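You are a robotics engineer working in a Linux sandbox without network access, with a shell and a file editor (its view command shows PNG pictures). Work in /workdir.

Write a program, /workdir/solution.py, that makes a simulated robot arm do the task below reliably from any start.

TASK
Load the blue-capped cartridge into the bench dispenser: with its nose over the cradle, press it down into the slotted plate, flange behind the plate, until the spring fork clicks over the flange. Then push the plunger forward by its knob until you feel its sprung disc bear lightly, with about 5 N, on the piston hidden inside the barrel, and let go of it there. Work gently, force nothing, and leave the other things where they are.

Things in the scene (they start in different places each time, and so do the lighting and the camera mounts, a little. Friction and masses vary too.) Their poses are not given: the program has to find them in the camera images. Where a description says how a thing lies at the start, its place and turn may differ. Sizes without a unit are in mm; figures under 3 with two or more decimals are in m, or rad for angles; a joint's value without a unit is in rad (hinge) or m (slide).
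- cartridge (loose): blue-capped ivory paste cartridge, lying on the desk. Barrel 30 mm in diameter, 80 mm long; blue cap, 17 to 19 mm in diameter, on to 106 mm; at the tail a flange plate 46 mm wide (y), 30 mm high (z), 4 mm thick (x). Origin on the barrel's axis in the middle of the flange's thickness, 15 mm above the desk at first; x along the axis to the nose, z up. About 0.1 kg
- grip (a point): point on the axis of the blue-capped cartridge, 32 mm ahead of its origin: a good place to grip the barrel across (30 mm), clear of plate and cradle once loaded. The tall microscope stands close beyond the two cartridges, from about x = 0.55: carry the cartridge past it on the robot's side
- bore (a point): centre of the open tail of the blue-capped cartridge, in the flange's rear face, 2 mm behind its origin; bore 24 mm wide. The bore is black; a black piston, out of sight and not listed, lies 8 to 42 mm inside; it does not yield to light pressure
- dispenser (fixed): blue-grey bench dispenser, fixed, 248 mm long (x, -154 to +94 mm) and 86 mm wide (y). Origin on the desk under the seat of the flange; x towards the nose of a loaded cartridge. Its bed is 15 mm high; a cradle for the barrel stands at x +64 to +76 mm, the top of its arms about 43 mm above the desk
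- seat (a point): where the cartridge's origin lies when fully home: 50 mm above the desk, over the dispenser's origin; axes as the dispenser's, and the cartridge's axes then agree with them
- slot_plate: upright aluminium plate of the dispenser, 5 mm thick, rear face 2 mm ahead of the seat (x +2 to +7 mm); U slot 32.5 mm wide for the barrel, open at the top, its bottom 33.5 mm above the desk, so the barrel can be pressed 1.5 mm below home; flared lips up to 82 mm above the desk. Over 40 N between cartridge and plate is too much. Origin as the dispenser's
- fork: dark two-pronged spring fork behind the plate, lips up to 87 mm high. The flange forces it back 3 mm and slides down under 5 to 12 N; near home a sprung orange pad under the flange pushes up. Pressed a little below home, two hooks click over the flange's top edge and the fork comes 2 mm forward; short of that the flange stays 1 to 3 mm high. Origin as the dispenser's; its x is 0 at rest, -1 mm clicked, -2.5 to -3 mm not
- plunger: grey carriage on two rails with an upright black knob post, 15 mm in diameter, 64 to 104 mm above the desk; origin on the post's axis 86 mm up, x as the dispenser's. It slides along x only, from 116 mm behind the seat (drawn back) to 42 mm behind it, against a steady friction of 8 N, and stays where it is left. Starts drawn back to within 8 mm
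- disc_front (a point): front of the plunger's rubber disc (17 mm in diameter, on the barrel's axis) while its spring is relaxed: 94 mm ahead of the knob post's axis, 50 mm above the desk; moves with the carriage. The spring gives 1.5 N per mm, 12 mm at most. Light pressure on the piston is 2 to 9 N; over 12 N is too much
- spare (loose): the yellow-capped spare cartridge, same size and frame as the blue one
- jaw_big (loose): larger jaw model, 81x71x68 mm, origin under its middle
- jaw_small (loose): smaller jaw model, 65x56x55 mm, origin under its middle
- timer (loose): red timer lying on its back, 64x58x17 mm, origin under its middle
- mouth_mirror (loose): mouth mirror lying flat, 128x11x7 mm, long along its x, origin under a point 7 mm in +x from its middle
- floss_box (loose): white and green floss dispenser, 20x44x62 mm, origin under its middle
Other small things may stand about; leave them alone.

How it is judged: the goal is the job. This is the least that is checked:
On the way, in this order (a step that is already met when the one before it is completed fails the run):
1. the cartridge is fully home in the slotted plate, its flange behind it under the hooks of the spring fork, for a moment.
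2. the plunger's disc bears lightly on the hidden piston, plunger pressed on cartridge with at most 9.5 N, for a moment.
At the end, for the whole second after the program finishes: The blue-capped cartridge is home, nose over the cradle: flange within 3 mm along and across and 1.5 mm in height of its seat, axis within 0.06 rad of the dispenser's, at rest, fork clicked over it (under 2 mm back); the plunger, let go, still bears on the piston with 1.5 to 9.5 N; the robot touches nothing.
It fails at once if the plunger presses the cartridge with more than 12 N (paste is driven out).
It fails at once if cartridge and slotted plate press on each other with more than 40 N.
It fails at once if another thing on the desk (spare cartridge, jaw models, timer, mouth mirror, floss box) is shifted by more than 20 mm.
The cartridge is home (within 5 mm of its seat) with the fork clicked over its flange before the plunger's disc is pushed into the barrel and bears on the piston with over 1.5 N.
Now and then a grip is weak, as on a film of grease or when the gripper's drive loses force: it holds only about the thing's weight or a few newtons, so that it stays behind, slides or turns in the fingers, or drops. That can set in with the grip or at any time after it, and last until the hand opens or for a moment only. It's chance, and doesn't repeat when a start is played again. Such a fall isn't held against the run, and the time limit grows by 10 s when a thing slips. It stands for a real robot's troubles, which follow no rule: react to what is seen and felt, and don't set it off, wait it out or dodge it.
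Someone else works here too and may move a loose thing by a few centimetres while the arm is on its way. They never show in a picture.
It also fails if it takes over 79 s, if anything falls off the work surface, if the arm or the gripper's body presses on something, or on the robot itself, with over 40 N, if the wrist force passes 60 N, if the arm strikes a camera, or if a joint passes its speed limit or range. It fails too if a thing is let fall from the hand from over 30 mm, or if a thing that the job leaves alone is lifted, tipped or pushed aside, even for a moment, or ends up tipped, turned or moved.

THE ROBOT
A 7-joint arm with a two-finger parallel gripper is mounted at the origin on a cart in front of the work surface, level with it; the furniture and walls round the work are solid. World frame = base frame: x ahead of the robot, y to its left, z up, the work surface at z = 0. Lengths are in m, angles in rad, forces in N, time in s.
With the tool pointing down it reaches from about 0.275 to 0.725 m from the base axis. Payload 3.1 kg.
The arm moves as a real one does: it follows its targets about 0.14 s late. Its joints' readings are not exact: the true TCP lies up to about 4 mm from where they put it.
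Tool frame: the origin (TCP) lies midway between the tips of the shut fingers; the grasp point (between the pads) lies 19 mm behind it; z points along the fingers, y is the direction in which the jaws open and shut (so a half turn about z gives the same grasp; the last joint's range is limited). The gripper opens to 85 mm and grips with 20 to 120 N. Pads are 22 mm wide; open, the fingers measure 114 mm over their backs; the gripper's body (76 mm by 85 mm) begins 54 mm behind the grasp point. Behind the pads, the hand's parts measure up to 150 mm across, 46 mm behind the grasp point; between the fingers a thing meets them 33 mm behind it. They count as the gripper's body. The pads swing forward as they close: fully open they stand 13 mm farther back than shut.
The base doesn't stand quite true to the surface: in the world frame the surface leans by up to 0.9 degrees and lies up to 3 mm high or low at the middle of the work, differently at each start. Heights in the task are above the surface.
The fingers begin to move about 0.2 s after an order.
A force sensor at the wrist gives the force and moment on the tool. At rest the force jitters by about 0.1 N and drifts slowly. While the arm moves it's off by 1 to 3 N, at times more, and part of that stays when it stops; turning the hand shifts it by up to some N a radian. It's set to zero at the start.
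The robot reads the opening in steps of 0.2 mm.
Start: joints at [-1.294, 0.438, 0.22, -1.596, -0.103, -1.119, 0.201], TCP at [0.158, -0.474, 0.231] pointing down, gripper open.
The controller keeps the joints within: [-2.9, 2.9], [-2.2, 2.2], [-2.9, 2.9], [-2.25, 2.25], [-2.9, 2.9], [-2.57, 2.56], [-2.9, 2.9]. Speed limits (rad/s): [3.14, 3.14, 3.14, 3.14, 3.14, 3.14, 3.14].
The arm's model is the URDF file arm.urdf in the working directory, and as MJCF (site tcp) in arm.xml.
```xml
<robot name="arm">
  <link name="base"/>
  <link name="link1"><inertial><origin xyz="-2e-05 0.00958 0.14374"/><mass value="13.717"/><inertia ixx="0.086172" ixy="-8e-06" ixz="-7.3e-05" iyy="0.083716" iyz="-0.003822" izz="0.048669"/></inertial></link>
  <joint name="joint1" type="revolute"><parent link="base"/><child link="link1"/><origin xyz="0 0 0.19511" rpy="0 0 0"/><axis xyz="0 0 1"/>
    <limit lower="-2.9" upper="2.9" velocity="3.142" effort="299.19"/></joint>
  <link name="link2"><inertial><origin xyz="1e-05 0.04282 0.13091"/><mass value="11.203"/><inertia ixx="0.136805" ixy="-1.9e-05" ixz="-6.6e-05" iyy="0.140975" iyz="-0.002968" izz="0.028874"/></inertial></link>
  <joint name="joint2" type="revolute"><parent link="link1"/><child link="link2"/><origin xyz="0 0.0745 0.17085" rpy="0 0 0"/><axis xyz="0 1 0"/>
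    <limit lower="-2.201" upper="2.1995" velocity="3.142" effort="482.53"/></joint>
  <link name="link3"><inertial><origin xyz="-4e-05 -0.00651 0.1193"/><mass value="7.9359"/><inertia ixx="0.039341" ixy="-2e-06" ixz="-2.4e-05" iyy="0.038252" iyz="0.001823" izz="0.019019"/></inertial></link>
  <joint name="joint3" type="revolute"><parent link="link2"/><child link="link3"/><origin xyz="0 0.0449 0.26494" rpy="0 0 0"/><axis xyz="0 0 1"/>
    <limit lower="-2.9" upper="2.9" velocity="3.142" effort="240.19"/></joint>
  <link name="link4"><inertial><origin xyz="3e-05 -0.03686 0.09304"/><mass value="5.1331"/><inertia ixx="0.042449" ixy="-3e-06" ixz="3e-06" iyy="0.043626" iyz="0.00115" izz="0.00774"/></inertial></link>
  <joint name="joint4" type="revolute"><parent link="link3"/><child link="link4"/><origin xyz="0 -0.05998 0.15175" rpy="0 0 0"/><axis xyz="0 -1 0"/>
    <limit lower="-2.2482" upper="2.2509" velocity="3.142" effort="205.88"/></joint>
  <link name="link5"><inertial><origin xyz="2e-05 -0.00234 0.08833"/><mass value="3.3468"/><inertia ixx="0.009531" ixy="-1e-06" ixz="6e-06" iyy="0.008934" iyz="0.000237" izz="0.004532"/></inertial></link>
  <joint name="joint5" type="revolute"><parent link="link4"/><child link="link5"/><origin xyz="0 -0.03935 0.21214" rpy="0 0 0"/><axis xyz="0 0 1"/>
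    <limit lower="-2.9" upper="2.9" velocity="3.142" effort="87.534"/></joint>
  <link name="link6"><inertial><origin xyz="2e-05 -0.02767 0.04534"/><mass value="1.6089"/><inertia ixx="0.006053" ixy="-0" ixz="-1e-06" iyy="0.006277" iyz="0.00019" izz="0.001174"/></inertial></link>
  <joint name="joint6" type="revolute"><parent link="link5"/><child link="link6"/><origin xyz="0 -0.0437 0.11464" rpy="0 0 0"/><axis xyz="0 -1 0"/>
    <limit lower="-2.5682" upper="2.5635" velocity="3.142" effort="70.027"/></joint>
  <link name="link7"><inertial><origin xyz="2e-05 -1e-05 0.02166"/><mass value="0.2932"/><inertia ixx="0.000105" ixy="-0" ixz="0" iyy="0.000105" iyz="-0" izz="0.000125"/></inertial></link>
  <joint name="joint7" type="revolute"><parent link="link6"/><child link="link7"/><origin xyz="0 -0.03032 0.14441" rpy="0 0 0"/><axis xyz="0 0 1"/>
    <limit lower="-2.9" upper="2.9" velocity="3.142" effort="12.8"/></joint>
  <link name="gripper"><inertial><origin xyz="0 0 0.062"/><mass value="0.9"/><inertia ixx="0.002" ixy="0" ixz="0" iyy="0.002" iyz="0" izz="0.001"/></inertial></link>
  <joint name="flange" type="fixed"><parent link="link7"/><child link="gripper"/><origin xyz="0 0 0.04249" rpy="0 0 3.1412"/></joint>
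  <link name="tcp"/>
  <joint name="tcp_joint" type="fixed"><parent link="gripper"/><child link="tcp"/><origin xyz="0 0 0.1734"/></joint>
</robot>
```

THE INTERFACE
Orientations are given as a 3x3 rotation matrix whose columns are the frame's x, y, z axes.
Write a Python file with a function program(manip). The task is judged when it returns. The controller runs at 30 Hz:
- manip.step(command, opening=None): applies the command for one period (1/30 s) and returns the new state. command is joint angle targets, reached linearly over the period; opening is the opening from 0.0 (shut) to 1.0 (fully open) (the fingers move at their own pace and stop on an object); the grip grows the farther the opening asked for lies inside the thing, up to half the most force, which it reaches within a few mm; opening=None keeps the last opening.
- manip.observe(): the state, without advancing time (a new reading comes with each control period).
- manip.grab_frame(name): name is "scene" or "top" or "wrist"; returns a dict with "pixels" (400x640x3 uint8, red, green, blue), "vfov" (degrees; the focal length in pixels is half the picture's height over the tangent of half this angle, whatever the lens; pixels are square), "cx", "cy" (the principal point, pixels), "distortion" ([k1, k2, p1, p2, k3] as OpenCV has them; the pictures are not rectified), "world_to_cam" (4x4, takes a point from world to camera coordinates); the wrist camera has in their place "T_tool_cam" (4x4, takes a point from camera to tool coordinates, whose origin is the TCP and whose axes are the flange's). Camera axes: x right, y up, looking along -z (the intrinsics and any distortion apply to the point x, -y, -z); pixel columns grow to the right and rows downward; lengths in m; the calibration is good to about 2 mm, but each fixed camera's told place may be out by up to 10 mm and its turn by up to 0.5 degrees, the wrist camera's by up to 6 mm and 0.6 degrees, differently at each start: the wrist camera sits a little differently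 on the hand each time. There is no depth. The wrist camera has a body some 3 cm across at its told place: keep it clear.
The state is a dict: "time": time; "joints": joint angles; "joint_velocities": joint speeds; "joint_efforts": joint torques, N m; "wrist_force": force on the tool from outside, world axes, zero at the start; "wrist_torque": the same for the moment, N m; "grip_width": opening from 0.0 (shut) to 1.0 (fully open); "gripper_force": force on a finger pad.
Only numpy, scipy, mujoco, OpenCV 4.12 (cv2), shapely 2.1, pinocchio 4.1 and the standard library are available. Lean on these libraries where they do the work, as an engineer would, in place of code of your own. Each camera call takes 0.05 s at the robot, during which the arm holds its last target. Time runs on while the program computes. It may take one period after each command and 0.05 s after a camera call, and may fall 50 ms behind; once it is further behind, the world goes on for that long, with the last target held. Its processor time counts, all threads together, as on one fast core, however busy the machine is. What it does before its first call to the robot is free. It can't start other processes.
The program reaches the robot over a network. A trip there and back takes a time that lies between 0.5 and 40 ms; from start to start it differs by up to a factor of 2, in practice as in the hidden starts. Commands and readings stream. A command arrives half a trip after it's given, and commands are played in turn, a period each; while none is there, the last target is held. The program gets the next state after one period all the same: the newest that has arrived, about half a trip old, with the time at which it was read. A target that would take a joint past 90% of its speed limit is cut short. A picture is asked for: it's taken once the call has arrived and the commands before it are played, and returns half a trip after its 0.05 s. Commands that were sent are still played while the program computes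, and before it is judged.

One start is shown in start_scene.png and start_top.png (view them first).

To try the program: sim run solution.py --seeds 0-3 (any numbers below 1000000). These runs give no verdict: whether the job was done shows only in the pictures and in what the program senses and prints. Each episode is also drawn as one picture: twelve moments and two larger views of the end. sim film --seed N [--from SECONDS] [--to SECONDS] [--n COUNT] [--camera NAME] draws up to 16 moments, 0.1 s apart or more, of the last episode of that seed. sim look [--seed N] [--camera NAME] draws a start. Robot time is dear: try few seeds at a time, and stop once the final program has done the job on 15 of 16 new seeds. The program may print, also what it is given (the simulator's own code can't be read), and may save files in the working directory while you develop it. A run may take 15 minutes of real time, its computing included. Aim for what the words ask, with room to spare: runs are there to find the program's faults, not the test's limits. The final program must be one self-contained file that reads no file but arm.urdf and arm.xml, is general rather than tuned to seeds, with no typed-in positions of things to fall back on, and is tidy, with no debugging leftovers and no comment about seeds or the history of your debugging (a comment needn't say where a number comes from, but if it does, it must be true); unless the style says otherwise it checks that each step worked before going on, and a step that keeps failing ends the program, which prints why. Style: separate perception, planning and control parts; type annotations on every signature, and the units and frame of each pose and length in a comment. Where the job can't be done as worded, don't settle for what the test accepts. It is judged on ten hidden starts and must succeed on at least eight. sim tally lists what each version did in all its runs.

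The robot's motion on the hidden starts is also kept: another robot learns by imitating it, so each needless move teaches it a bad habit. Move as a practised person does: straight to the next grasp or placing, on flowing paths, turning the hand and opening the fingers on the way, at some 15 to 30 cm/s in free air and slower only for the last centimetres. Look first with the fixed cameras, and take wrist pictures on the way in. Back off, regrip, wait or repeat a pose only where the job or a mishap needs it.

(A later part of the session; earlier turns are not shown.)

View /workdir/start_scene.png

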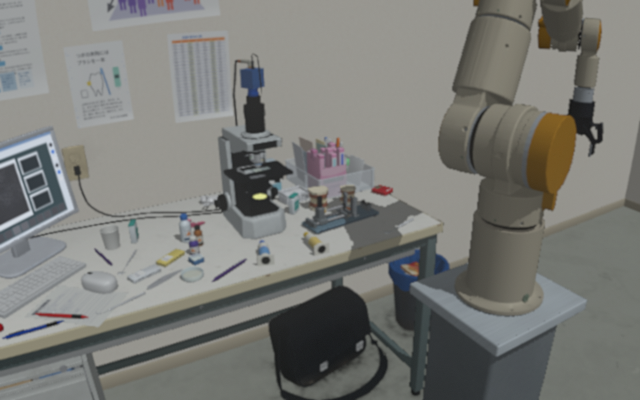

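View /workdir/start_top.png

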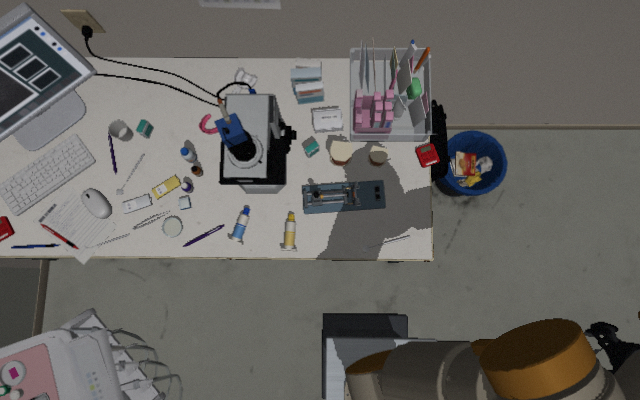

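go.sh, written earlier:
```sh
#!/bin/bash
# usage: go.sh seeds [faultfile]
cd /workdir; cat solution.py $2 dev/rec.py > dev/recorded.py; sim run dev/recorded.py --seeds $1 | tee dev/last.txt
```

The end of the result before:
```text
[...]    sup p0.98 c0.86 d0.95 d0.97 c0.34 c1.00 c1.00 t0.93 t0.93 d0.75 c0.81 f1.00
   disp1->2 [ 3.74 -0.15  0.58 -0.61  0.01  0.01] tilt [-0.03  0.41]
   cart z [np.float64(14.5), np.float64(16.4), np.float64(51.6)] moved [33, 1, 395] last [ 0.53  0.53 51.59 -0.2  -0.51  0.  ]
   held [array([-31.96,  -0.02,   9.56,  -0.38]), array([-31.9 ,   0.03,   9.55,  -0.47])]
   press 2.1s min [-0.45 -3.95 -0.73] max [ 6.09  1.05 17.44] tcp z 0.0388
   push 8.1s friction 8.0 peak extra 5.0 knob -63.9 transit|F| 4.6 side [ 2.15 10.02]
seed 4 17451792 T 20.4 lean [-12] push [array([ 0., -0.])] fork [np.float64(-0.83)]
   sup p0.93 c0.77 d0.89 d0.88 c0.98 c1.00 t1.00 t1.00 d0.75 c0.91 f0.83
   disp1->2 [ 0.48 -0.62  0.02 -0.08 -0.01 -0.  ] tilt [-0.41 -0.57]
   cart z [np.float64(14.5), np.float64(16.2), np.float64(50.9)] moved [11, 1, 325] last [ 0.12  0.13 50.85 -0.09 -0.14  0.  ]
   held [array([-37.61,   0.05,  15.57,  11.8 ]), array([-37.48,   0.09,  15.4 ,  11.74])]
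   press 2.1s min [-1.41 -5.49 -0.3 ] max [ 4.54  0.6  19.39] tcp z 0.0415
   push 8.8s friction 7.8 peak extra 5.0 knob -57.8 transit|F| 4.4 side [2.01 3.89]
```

```bash
cd /workdir; python3 dev/ana.py 2 >/dev/null
```

View /workdir/pics/p.png

View /workdir/pics/film_21_4.png

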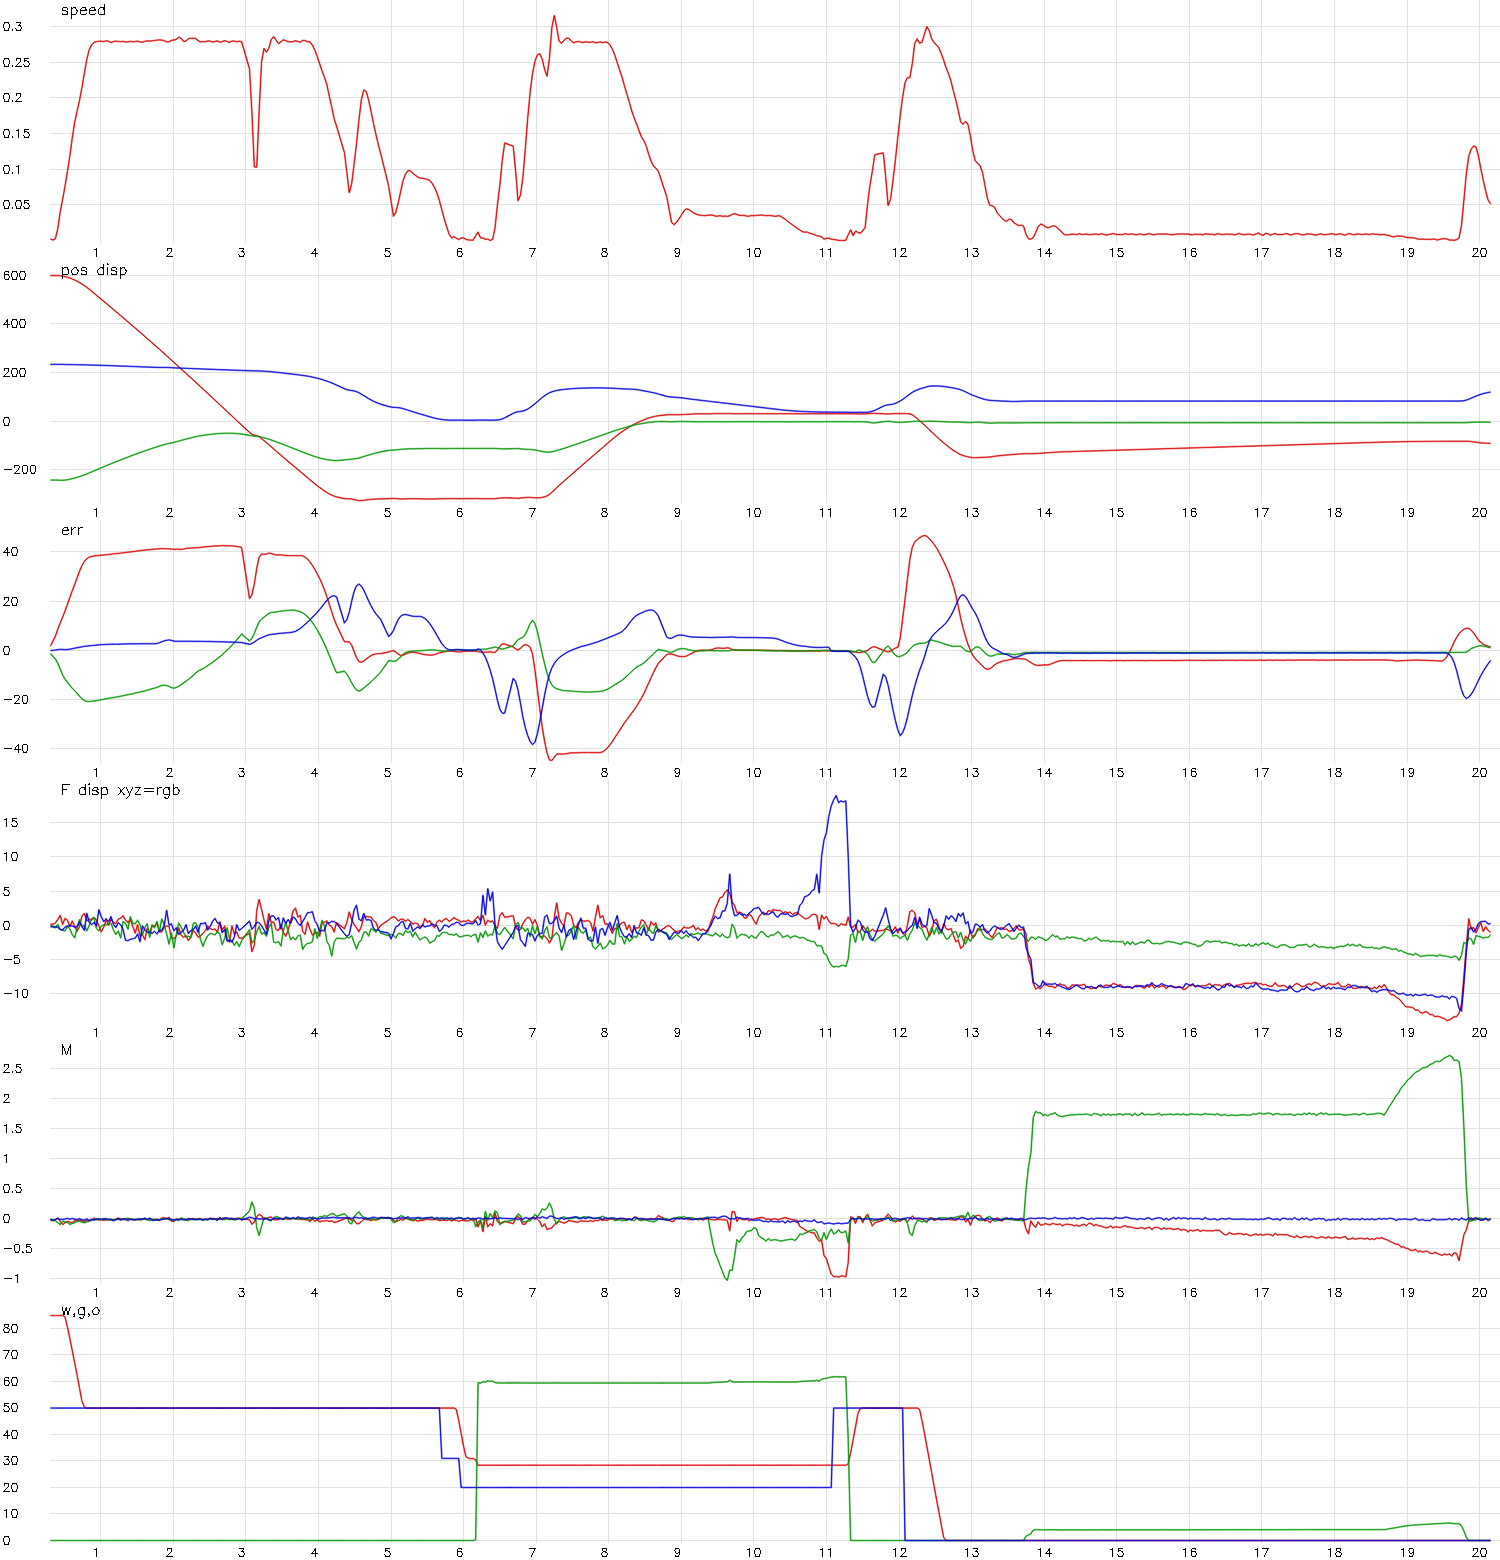

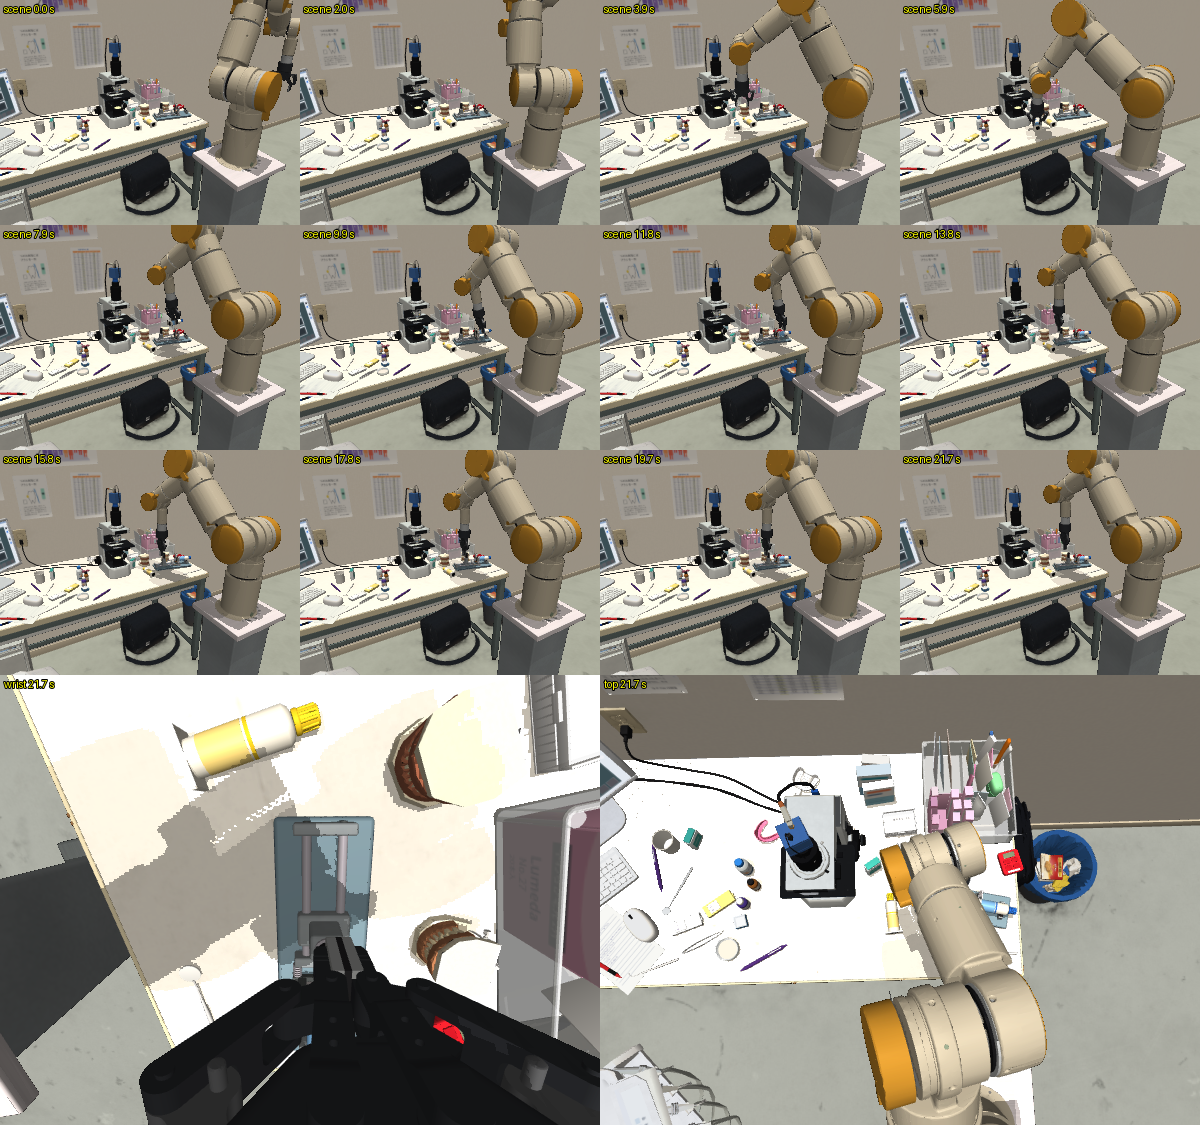

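```bash
cd /workdir; cat > dev/f_short.py <<'E'

# fault: the first press believes the seat is higher and stops short
_press=Job.press;_n=[0]
def _p(self):
    _n[0]+=1
    if _n[0]>1:return _press(self)
    D=self.dispenser;self.dispenser=shifted(D,0.0088*Z)
    try:_press(self)
    finally:self.dispenser=D
Job.press=_p
E
cat > dev/mkfault.py <<'E'
import sys
phase,delay,width,dur=sys.argv[1],*map(float,sys.argv[2:5])
print(f'''
_st=dict(done=False)
def _fault(r,q,o):
    t0=[t for t,n,_ in r.notes if n=='{phase}']
    if t0 and not _st['done'] and r.t>t0[0]+{delay}:
        if o>0.5 or r.t>t0[0]+{delay}+{dur}: _st['done']=True
        else: o={width}/85
    return q,o
''')
E
dev/go.sh 5 dev/f_short.py; python3 dev/summ.py; cp dev/last.txt dev/short.txt
python3 dev/mkfault.py carry 1.6 29.85 99 > dev/f.py; dev/go.sh 6 dev/f.py; python3 dev/summ.py; python3 dev/ana.py 6 5 | tail -1
```

View /workdir/pics/m.png

```text
seed 5: ran (25.75 s, 0.07 s of it while the program computed)
  peaks (forces smoothed over 0.04 s; joint_speed as a share of its limit): {'wrist_N': 18.0, 'joint_speed': 0.25}
  printed:
    Trying again: the cartridge is not home.
    Done: the fork has clicked and the disc bears on the piston with about 4.6 N.
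    REC 17571983
seed 5 drawn, picture: /workdir/pics/film_22_5.png
1 run
seed 5 17571983 T 24.4 lean [3] push [array([0., 0.])] fork [np.float64(-1.71)]
   sup p0.95 c0.77 d0.87 d0.93 c1.00 c1.00 t0.88 t0.88 d0.76 c0.82 c0.81 f0.94
   disp1->2 [ 0.44 -0.68  0.7   0.14  0.01  0.  ] tilt [0.35 0.1 ]
   cart z [np.float64(14.0), np.float64(15.4), np.float64(52.2), np.float64(49.1)] moved [4, 0, 265, 1] last [ 1.46  0.91 49.07 -0.18 -0.32  0.  ]
   held [array([-31.94,   0.22,  10.33,  -0.21]), array([-31.94,   0.26,  10.39,  -0.26])]
   press 2.5s min [-0.62 -0.94 -0.65] max [6.98 1.05 6.28] tcp z 0.0417
   press 1.4s min [-10.88  -5.31  -0.96] max [ 5.45  2.3  17.53] tcp z 0.0378
   push 9.8s friction 7.9 peak extra 4.9 knob -49.8 transit|F| 3.0 side [2.94 8.61]
seed 6: ran (33.33 s, 0.17 s of it while the program computed)
  peaks (forces smoothed over 0.04 s; joint_speed as a share of its limit): {'wrist_N': 31.23, 'joint_speed': 0.31}
  printed:
    Trying again: the cartridge slipped in the fingers.
    Trying again: the cartridge sits too badly in the fingers to be loaded.
    Done: the fork has clicked and the disc bears on the piston with about 4.6 N.
    REC 17655440
seed 6 drawn, picture: /workdir/pics/film_23_6.png
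1 run
seed 6 17655440 T 31.9 lean [0] push [array([ 0., -0.])] fork [np.float64(-1.76)]
   sup p1.00 c0.77 d0.92 d0.96 c1.00 c1.00 t0.91 t0.16 t0.17 t0.09 t0.09 t0.05 t0.07 t0.12 t0.16 c0.00 c0.18 c0.20 c0.99 t0.95 c0.40 c0.15 c0.21 c0.40 c0.89 c0.10 c0.99 t0.93 t0.90 d0.75 c0.84 f0.89
   disp1->2 [ 0.11 -0.03  0.28  0.09  0.01  0.  ] tilt [-0.15 -0.61]
   cart z [np.float64(14.7), np.float64(15.8), np.float64(19.8), np.float64(57.8), np.float64(16.7), np.float64(49.7)] moved [5, 1, 20, 4, 1, 318] last [ 0.95  0.54 49.68 -0.25 -0.52  0.  ]
   held [array([-32.26,   0.25,  10.27,  -0.16]), array([-51.9 ,  -2.79,  -2.71,  -0.22]), array([-31.57,   0.1 ,  10.33,  -0.62]), array([-31.41,   0.11,  10.21,  -0.69])]
   press 2.2s min [-0.76 -4.13 -0.33] max [ 6.21  0.3  18.13] tcp z 0.0373
   push 9.6s friction 7.7 peak extra 4.9 knob -50.6 transit|F| 2.7 side [2.3  9.08]
0.13 sweep_in  | 2.83 /sweep_in  | 2.83 reach  | 5.33 /reach  | 5.33 grip  | 5.87 /grip  | 5.87 carry  | 8.31 recover  | 8.57 set_down  | 12.64 /set_down  | 12.98 /recover  | 12.98 reach  | 13.05 /reach  | 13.05 grip  | 13.58 /grip  | 13.58 carry  | 14.02 recover  | 14.38 set_down  | 15.34 /set_down  | 15.72 /recover  | 15.72 reach  | 16.18 /reach  | 16.18 grip  | 16.72 /grip  | 16.72 carry  | 19.45 /carry  | 19.45 press  | 21.62 /press  | 21.62 release  | 22.28 /release  | 22.28 push_plunger  | 31.92 /push_plunger  |
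```

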